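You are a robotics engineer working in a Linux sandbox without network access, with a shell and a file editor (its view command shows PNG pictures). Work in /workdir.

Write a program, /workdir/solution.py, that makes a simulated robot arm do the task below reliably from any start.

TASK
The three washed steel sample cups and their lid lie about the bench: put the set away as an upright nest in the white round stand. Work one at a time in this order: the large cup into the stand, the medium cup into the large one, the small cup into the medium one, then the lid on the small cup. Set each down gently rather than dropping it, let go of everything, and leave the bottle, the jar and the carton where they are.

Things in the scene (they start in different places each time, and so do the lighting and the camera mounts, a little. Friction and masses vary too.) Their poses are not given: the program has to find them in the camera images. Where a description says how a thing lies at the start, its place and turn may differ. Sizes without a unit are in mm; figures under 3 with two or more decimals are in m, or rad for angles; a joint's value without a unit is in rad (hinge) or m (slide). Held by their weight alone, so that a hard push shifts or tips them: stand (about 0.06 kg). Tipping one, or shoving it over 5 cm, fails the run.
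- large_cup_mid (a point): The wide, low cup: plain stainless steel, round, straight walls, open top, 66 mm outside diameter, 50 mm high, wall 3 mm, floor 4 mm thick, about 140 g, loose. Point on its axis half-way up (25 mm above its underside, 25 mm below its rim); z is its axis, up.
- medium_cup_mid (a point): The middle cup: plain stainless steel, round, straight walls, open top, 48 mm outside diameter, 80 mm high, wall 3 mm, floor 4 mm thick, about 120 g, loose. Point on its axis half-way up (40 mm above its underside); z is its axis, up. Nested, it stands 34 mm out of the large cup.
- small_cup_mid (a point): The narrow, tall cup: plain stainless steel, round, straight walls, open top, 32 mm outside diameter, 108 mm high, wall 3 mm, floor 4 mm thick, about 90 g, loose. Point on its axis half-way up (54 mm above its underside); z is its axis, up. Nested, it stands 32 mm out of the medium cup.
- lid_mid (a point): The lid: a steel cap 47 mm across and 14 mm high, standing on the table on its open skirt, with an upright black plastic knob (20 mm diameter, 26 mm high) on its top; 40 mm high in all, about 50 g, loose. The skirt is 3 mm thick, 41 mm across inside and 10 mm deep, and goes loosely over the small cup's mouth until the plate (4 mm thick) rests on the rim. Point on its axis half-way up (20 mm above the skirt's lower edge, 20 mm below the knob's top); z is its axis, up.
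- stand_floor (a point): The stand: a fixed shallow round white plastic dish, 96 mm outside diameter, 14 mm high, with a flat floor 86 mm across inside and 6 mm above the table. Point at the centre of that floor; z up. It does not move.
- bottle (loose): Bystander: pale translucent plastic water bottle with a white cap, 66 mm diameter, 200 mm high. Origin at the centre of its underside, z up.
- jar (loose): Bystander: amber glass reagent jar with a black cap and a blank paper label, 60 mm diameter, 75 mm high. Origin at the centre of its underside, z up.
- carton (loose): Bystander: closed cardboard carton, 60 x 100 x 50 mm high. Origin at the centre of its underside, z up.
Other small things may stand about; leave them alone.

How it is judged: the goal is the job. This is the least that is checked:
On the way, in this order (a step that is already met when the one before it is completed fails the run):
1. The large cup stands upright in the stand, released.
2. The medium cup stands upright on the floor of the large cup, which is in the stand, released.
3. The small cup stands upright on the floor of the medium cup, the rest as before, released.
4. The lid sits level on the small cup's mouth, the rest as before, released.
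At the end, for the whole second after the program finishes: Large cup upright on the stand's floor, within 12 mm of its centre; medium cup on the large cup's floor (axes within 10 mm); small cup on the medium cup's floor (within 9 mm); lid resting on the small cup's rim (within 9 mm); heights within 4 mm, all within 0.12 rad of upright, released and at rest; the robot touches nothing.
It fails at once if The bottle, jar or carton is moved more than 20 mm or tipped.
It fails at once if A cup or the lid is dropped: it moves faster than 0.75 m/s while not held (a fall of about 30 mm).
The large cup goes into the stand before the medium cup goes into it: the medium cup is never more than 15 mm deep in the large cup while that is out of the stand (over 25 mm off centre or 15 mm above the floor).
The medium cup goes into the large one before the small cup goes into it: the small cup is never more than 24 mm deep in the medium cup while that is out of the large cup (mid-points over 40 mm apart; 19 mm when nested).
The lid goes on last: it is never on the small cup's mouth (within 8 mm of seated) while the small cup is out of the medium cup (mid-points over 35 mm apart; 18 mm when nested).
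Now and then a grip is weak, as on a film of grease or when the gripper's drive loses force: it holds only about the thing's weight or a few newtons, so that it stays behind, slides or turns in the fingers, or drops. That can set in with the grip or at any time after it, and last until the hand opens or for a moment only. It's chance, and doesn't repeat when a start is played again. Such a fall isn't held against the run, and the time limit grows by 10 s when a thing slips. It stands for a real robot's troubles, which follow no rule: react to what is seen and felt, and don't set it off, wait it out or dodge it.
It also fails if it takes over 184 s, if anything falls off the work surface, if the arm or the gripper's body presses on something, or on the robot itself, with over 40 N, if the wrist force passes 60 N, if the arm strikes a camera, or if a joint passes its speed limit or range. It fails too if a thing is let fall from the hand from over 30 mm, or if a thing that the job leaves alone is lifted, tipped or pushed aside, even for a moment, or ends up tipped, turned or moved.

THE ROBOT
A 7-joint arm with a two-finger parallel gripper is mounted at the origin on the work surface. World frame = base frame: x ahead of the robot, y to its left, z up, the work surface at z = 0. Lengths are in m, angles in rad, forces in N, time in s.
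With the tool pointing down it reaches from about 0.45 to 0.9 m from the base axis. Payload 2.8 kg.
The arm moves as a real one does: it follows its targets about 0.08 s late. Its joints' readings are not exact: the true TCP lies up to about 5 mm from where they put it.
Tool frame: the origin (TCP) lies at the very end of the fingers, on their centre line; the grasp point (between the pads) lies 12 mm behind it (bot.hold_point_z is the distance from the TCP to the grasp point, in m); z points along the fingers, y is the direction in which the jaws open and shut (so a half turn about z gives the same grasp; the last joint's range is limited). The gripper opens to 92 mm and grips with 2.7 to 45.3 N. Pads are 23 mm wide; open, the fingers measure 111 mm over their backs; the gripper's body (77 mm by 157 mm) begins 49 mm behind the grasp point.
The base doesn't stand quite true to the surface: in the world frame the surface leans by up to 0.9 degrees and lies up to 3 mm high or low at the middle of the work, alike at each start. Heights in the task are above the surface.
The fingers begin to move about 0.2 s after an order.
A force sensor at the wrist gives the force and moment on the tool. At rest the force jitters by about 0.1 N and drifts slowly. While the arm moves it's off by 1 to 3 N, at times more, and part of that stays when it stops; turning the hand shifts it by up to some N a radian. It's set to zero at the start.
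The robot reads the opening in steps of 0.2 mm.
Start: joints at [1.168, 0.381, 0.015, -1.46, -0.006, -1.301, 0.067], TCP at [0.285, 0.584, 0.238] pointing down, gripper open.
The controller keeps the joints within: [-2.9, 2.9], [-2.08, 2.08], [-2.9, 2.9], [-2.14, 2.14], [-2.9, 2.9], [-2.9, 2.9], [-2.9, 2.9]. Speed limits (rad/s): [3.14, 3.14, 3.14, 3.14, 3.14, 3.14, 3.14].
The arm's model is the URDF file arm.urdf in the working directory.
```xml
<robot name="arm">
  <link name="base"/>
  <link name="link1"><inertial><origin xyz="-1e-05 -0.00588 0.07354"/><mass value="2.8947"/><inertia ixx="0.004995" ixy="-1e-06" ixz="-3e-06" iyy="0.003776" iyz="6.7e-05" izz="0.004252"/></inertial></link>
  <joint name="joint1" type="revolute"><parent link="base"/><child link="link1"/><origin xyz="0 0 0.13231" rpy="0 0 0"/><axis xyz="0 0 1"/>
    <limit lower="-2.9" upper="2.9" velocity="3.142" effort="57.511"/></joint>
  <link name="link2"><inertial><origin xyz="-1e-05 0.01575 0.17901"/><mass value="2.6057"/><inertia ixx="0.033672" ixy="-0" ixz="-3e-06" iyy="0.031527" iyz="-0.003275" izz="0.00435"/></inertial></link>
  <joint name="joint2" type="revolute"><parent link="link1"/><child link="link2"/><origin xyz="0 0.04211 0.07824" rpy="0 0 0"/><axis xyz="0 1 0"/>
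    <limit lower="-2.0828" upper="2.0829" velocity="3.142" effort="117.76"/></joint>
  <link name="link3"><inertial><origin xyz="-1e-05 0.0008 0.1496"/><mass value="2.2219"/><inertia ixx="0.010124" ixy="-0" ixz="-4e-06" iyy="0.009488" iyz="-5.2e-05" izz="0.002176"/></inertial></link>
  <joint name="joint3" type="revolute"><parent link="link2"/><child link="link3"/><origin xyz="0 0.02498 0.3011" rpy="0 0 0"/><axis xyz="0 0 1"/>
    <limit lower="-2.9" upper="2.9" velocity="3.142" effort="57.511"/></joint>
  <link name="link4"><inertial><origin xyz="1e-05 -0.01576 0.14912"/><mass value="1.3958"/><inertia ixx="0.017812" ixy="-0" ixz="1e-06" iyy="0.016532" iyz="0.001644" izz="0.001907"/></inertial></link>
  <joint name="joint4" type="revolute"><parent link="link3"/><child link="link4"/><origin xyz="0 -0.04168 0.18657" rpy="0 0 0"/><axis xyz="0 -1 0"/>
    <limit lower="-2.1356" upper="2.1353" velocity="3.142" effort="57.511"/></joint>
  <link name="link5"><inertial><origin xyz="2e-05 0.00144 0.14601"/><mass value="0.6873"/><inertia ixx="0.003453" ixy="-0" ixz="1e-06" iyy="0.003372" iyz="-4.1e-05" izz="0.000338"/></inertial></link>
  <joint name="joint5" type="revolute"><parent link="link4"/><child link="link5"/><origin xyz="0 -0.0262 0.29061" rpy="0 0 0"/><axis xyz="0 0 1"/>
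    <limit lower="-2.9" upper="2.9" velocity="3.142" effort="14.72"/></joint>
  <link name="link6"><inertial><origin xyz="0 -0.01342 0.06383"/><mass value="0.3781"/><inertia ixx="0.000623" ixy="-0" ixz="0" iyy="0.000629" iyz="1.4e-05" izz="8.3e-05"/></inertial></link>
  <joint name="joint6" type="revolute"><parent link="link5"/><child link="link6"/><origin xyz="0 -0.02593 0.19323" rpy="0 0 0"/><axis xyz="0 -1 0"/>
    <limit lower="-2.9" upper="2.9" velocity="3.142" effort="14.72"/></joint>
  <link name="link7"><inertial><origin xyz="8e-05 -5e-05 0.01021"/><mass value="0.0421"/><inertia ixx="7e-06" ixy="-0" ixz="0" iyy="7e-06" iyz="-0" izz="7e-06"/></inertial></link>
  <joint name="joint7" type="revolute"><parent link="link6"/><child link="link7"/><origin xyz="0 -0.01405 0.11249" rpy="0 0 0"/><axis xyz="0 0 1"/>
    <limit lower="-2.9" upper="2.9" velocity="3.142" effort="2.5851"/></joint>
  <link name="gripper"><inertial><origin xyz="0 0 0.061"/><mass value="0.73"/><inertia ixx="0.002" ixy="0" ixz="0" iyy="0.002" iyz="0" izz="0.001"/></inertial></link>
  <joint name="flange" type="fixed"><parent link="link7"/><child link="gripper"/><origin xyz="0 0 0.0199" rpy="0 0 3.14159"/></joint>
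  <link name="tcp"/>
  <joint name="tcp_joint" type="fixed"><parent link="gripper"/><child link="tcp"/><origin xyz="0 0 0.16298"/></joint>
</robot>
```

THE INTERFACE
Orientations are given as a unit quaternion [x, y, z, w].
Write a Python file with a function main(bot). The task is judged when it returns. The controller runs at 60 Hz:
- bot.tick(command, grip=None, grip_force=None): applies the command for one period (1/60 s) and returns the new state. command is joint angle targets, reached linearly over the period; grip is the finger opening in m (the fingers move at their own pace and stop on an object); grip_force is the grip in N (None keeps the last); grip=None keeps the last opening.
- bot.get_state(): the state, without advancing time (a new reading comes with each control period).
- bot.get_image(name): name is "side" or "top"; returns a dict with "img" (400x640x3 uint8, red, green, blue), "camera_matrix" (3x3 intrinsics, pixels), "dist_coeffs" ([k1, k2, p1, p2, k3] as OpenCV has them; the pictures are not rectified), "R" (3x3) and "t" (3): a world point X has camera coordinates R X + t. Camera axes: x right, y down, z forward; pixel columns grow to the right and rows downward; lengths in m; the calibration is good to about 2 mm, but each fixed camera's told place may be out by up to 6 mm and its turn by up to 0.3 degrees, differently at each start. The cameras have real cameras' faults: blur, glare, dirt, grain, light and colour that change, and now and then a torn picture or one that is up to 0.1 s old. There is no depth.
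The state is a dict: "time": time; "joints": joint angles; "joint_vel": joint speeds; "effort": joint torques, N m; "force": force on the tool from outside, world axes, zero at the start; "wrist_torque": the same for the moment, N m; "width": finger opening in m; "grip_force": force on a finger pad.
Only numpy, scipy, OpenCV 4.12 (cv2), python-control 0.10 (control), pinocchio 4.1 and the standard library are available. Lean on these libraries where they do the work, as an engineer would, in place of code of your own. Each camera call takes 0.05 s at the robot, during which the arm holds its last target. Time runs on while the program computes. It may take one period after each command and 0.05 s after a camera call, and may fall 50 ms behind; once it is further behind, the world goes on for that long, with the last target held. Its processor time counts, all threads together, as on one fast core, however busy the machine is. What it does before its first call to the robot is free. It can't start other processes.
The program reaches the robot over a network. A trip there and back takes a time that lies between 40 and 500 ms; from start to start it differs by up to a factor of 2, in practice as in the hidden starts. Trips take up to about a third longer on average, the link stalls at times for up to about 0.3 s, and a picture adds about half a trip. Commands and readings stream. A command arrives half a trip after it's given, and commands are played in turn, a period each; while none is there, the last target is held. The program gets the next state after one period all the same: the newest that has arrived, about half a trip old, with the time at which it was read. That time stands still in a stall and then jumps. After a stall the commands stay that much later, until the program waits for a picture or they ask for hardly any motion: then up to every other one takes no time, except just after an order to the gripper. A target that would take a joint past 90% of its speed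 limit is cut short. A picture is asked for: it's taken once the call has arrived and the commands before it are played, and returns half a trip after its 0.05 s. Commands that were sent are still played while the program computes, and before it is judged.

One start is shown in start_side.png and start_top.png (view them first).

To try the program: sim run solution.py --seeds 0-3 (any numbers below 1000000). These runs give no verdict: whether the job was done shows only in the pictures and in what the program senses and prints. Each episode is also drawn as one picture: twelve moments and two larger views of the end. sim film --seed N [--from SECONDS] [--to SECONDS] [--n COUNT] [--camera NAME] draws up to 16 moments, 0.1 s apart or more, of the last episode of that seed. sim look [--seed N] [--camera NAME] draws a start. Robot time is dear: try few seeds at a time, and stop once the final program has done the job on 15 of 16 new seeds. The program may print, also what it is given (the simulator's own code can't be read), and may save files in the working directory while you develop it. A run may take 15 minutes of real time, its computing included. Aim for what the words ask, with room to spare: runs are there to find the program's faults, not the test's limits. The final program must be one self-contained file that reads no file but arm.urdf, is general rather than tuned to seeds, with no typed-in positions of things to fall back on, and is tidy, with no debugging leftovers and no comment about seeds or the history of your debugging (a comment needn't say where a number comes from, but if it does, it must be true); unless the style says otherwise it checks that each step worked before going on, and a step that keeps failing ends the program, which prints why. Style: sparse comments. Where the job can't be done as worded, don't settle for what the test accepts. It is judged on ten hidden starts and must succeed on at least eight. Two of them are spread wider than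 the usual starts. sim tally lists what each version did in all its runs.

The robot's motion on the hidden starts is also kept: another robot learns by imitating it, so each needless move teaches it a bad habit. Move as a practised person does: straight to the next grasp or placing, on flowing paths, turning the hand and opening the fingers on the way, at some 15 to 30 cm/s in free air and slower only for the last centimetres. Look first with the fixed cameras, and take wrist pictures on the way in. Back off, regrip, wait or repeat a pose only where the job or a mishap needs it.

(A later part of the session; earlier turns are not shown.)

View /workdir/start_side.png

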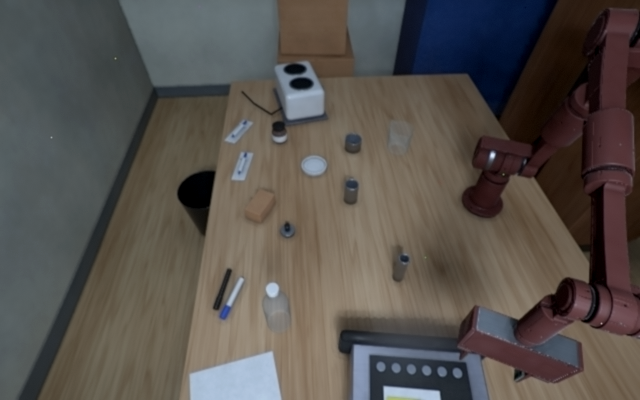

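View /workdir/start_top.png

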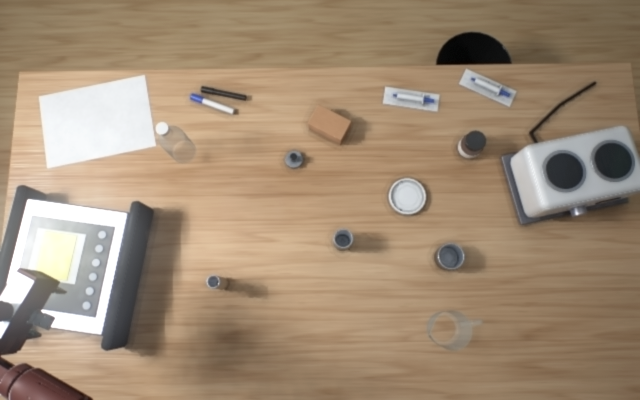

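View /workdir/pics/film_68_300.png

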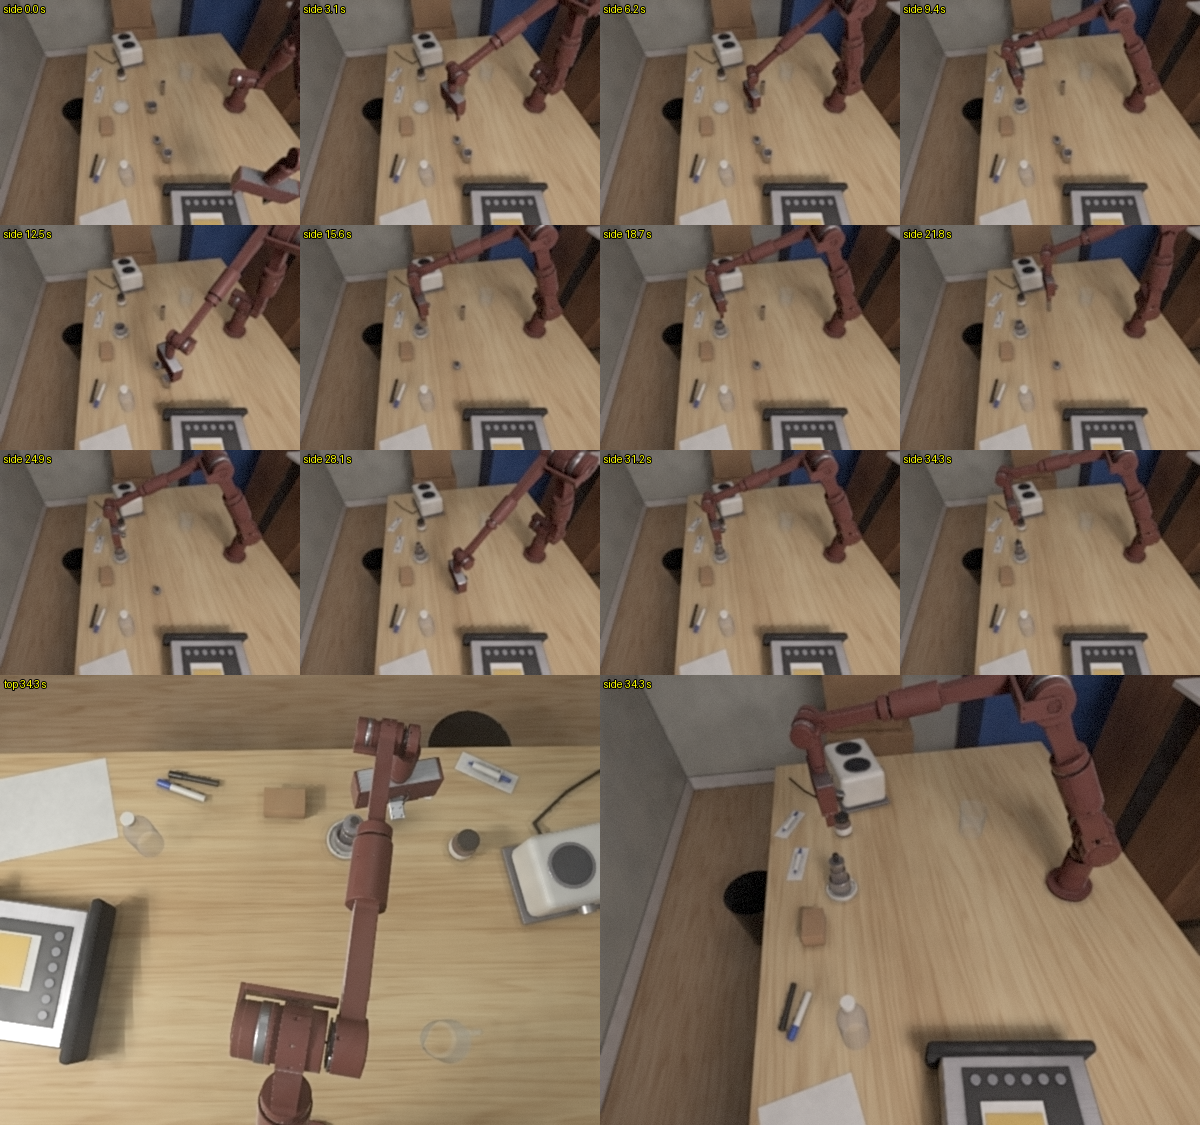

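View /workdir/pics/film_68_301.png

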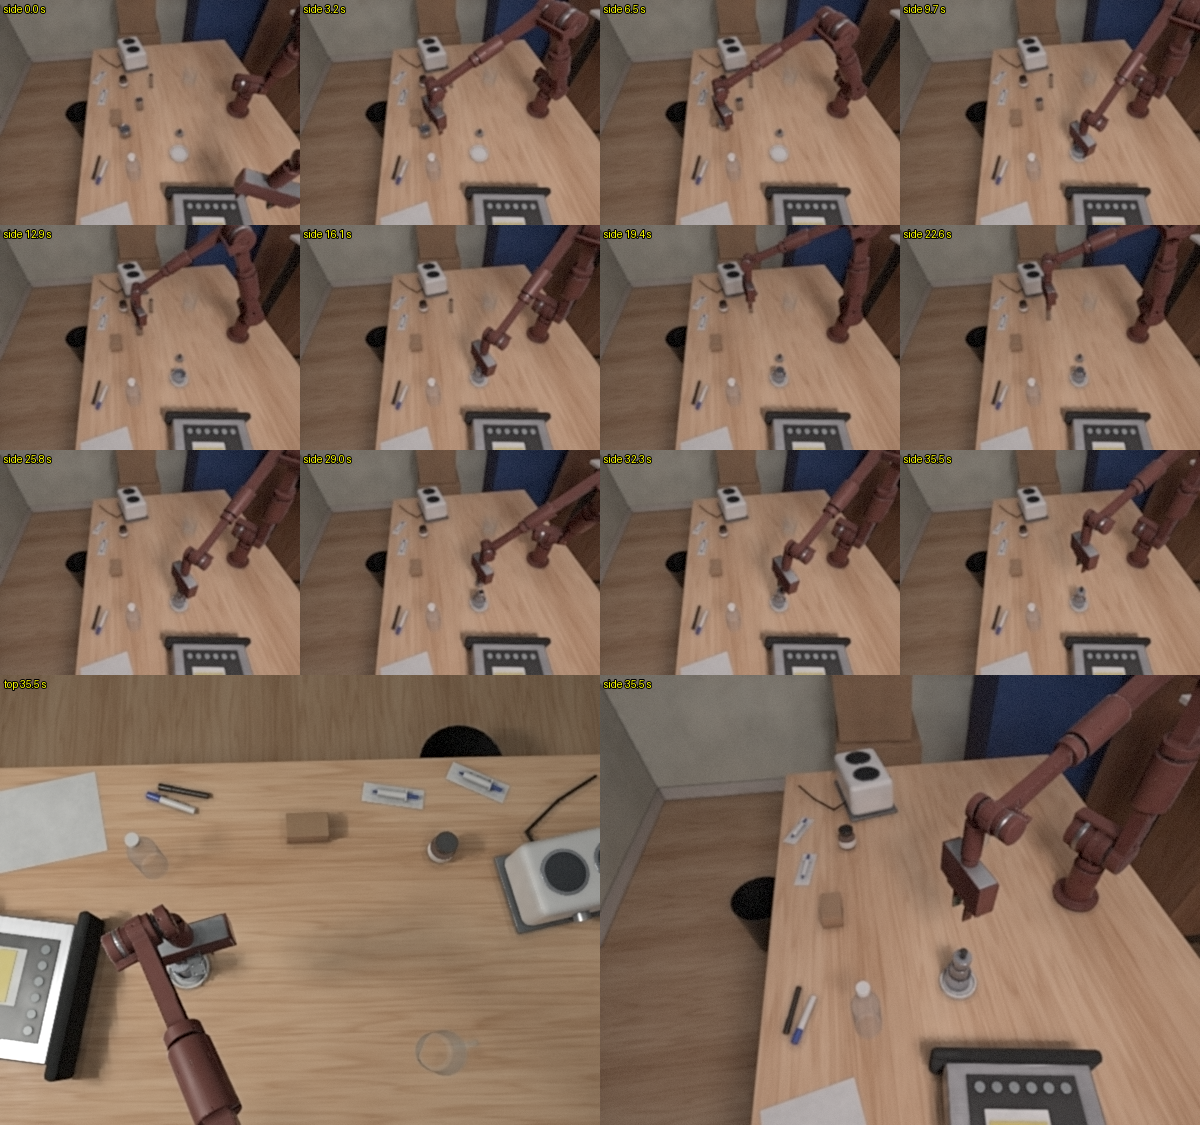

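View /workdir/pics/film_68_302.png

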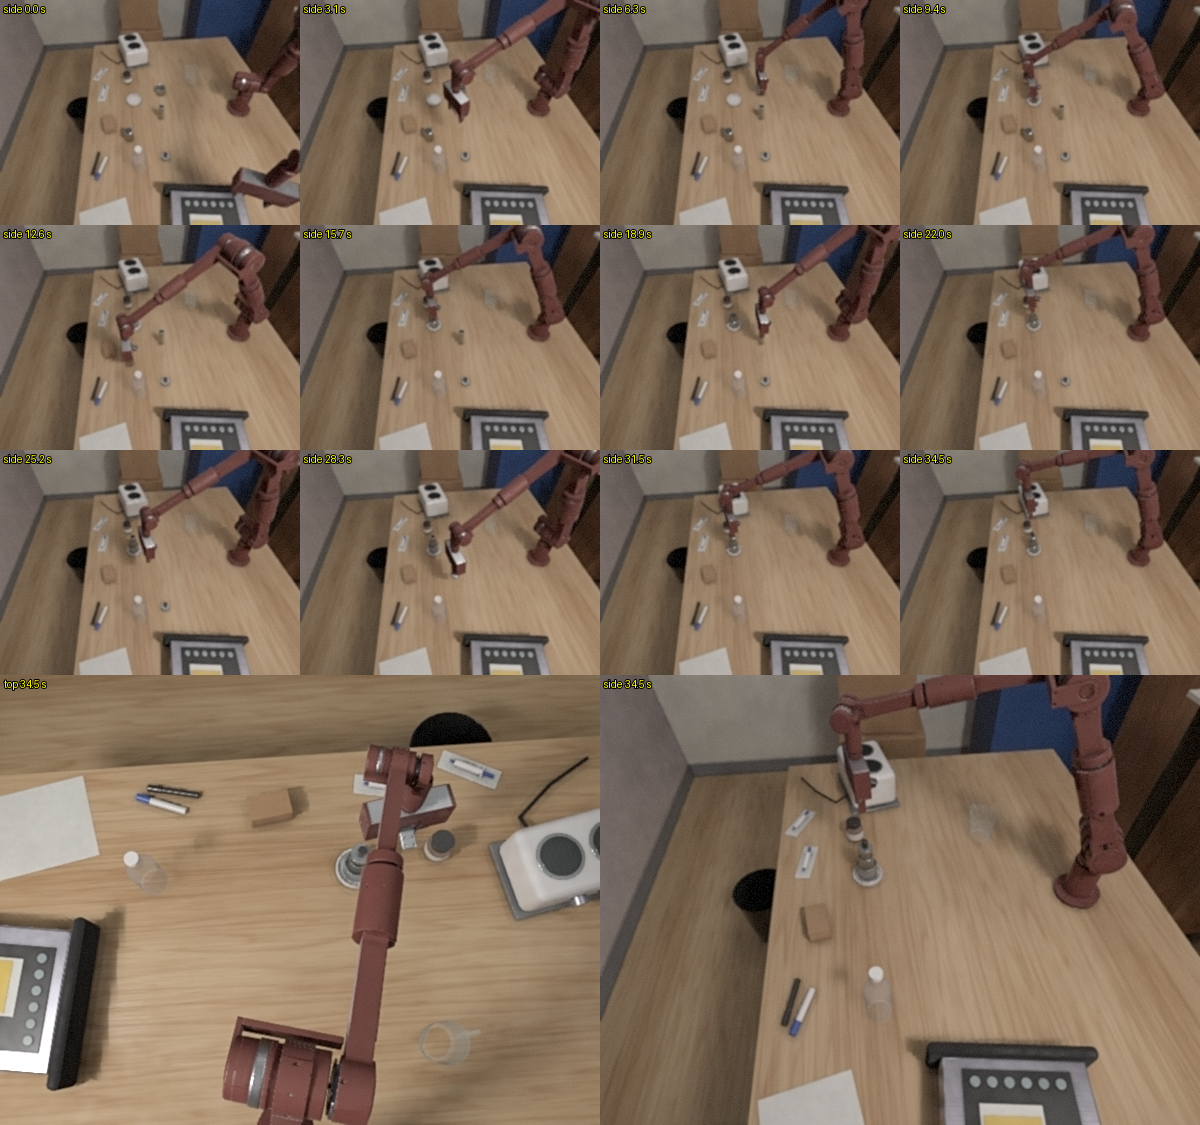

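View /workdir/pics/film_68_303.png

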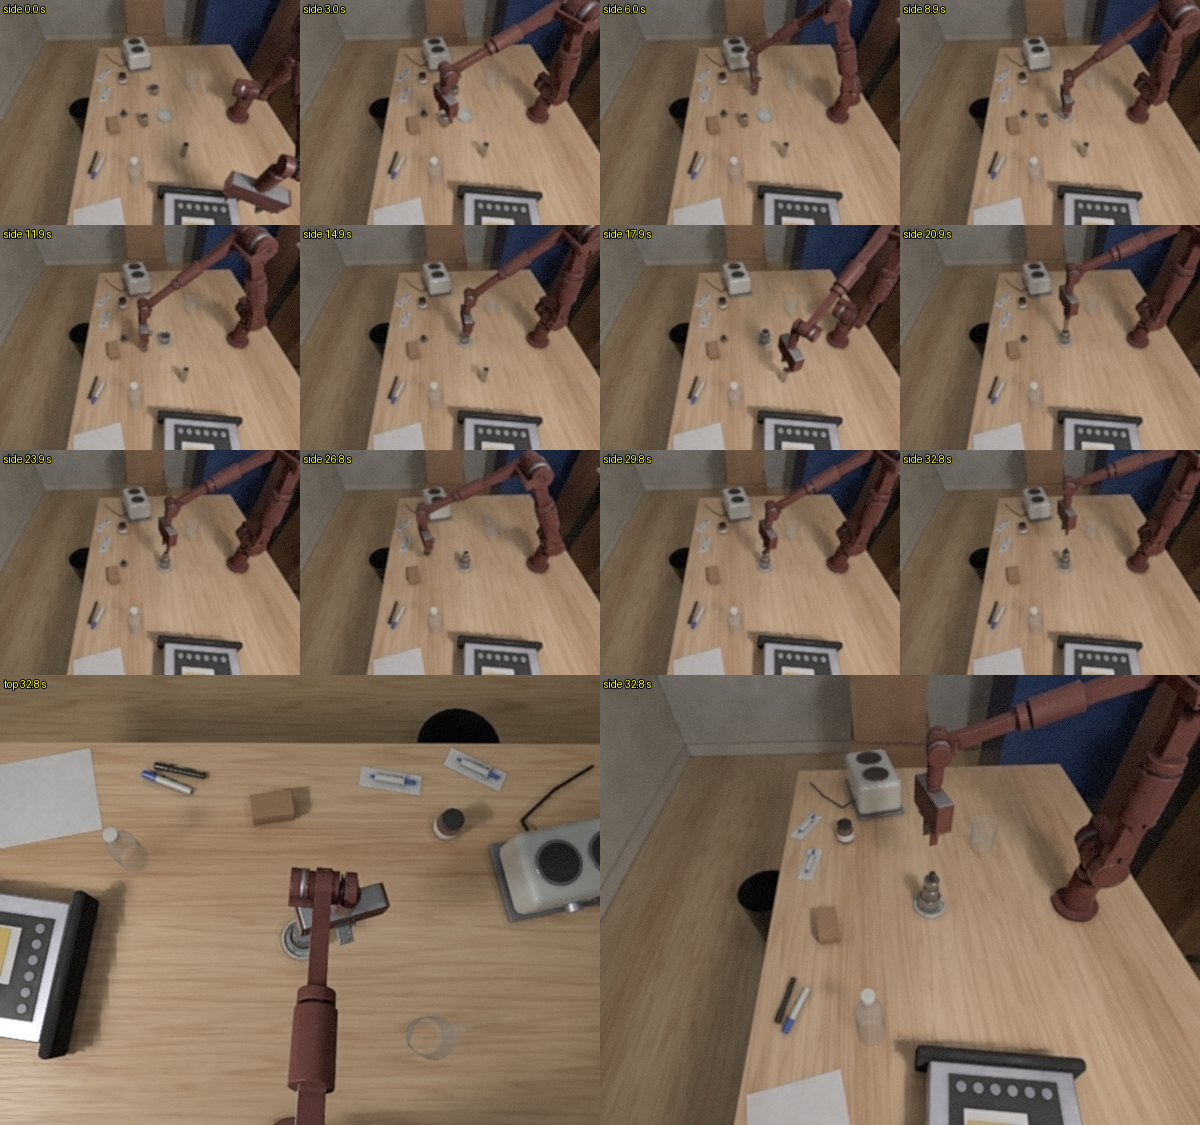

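```bash
cd /workdir && sim run solution.py --seeds 304-307
```

```text
seed 304: ran (31.95 s, 0.39 s of it while the program computed)
  peaks (forces smoothed over 0.04 s; joint_speed as a share of its limit): {'wrist_N': 19.01, 'joint_speed': 0.27}
  printed:
    The set is put away.
seed 305: ran (34.74 s, 0.42 s of it while the program computed)
  peaks (forces smoothed over 0.04 s; joint_speed as a share of its limit): {'wrist_N': 19.01, 'joint_speed': 0.3}
  printed:
    The set is put away.
seed 306: ran (37.88 s, 0.45 s of it while the program computed)
  peaks (forces smoothed over 0.04 s; joint_speed as a share of its limit): {'wrist_N': 19.36, 'joint_speed': 0.29}
  printed:
    The set is put away.
seed 307: ran (35.38 s, 0.47 s of it while the program computed)
  peaks (forces smoothed over 0.04 s; joint_speed as a share of its limit): {'wrist_N': 19.36, 'joint_speed': 0.24}
  printed:
    The lid stopped 10 mm short: feeling for the opening.
    The set is put away.
seed 304 drawn, picture: /workdir/pics/film_72_304.png
seed 305 drawn, picture: /workdir/pics/film_72_305.png
seed 306 drawn, picture: /workdir/pics/film_72_306.png
seed 307 drawn, picture: /workdir/pics/film_72_307.png
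4 run
```

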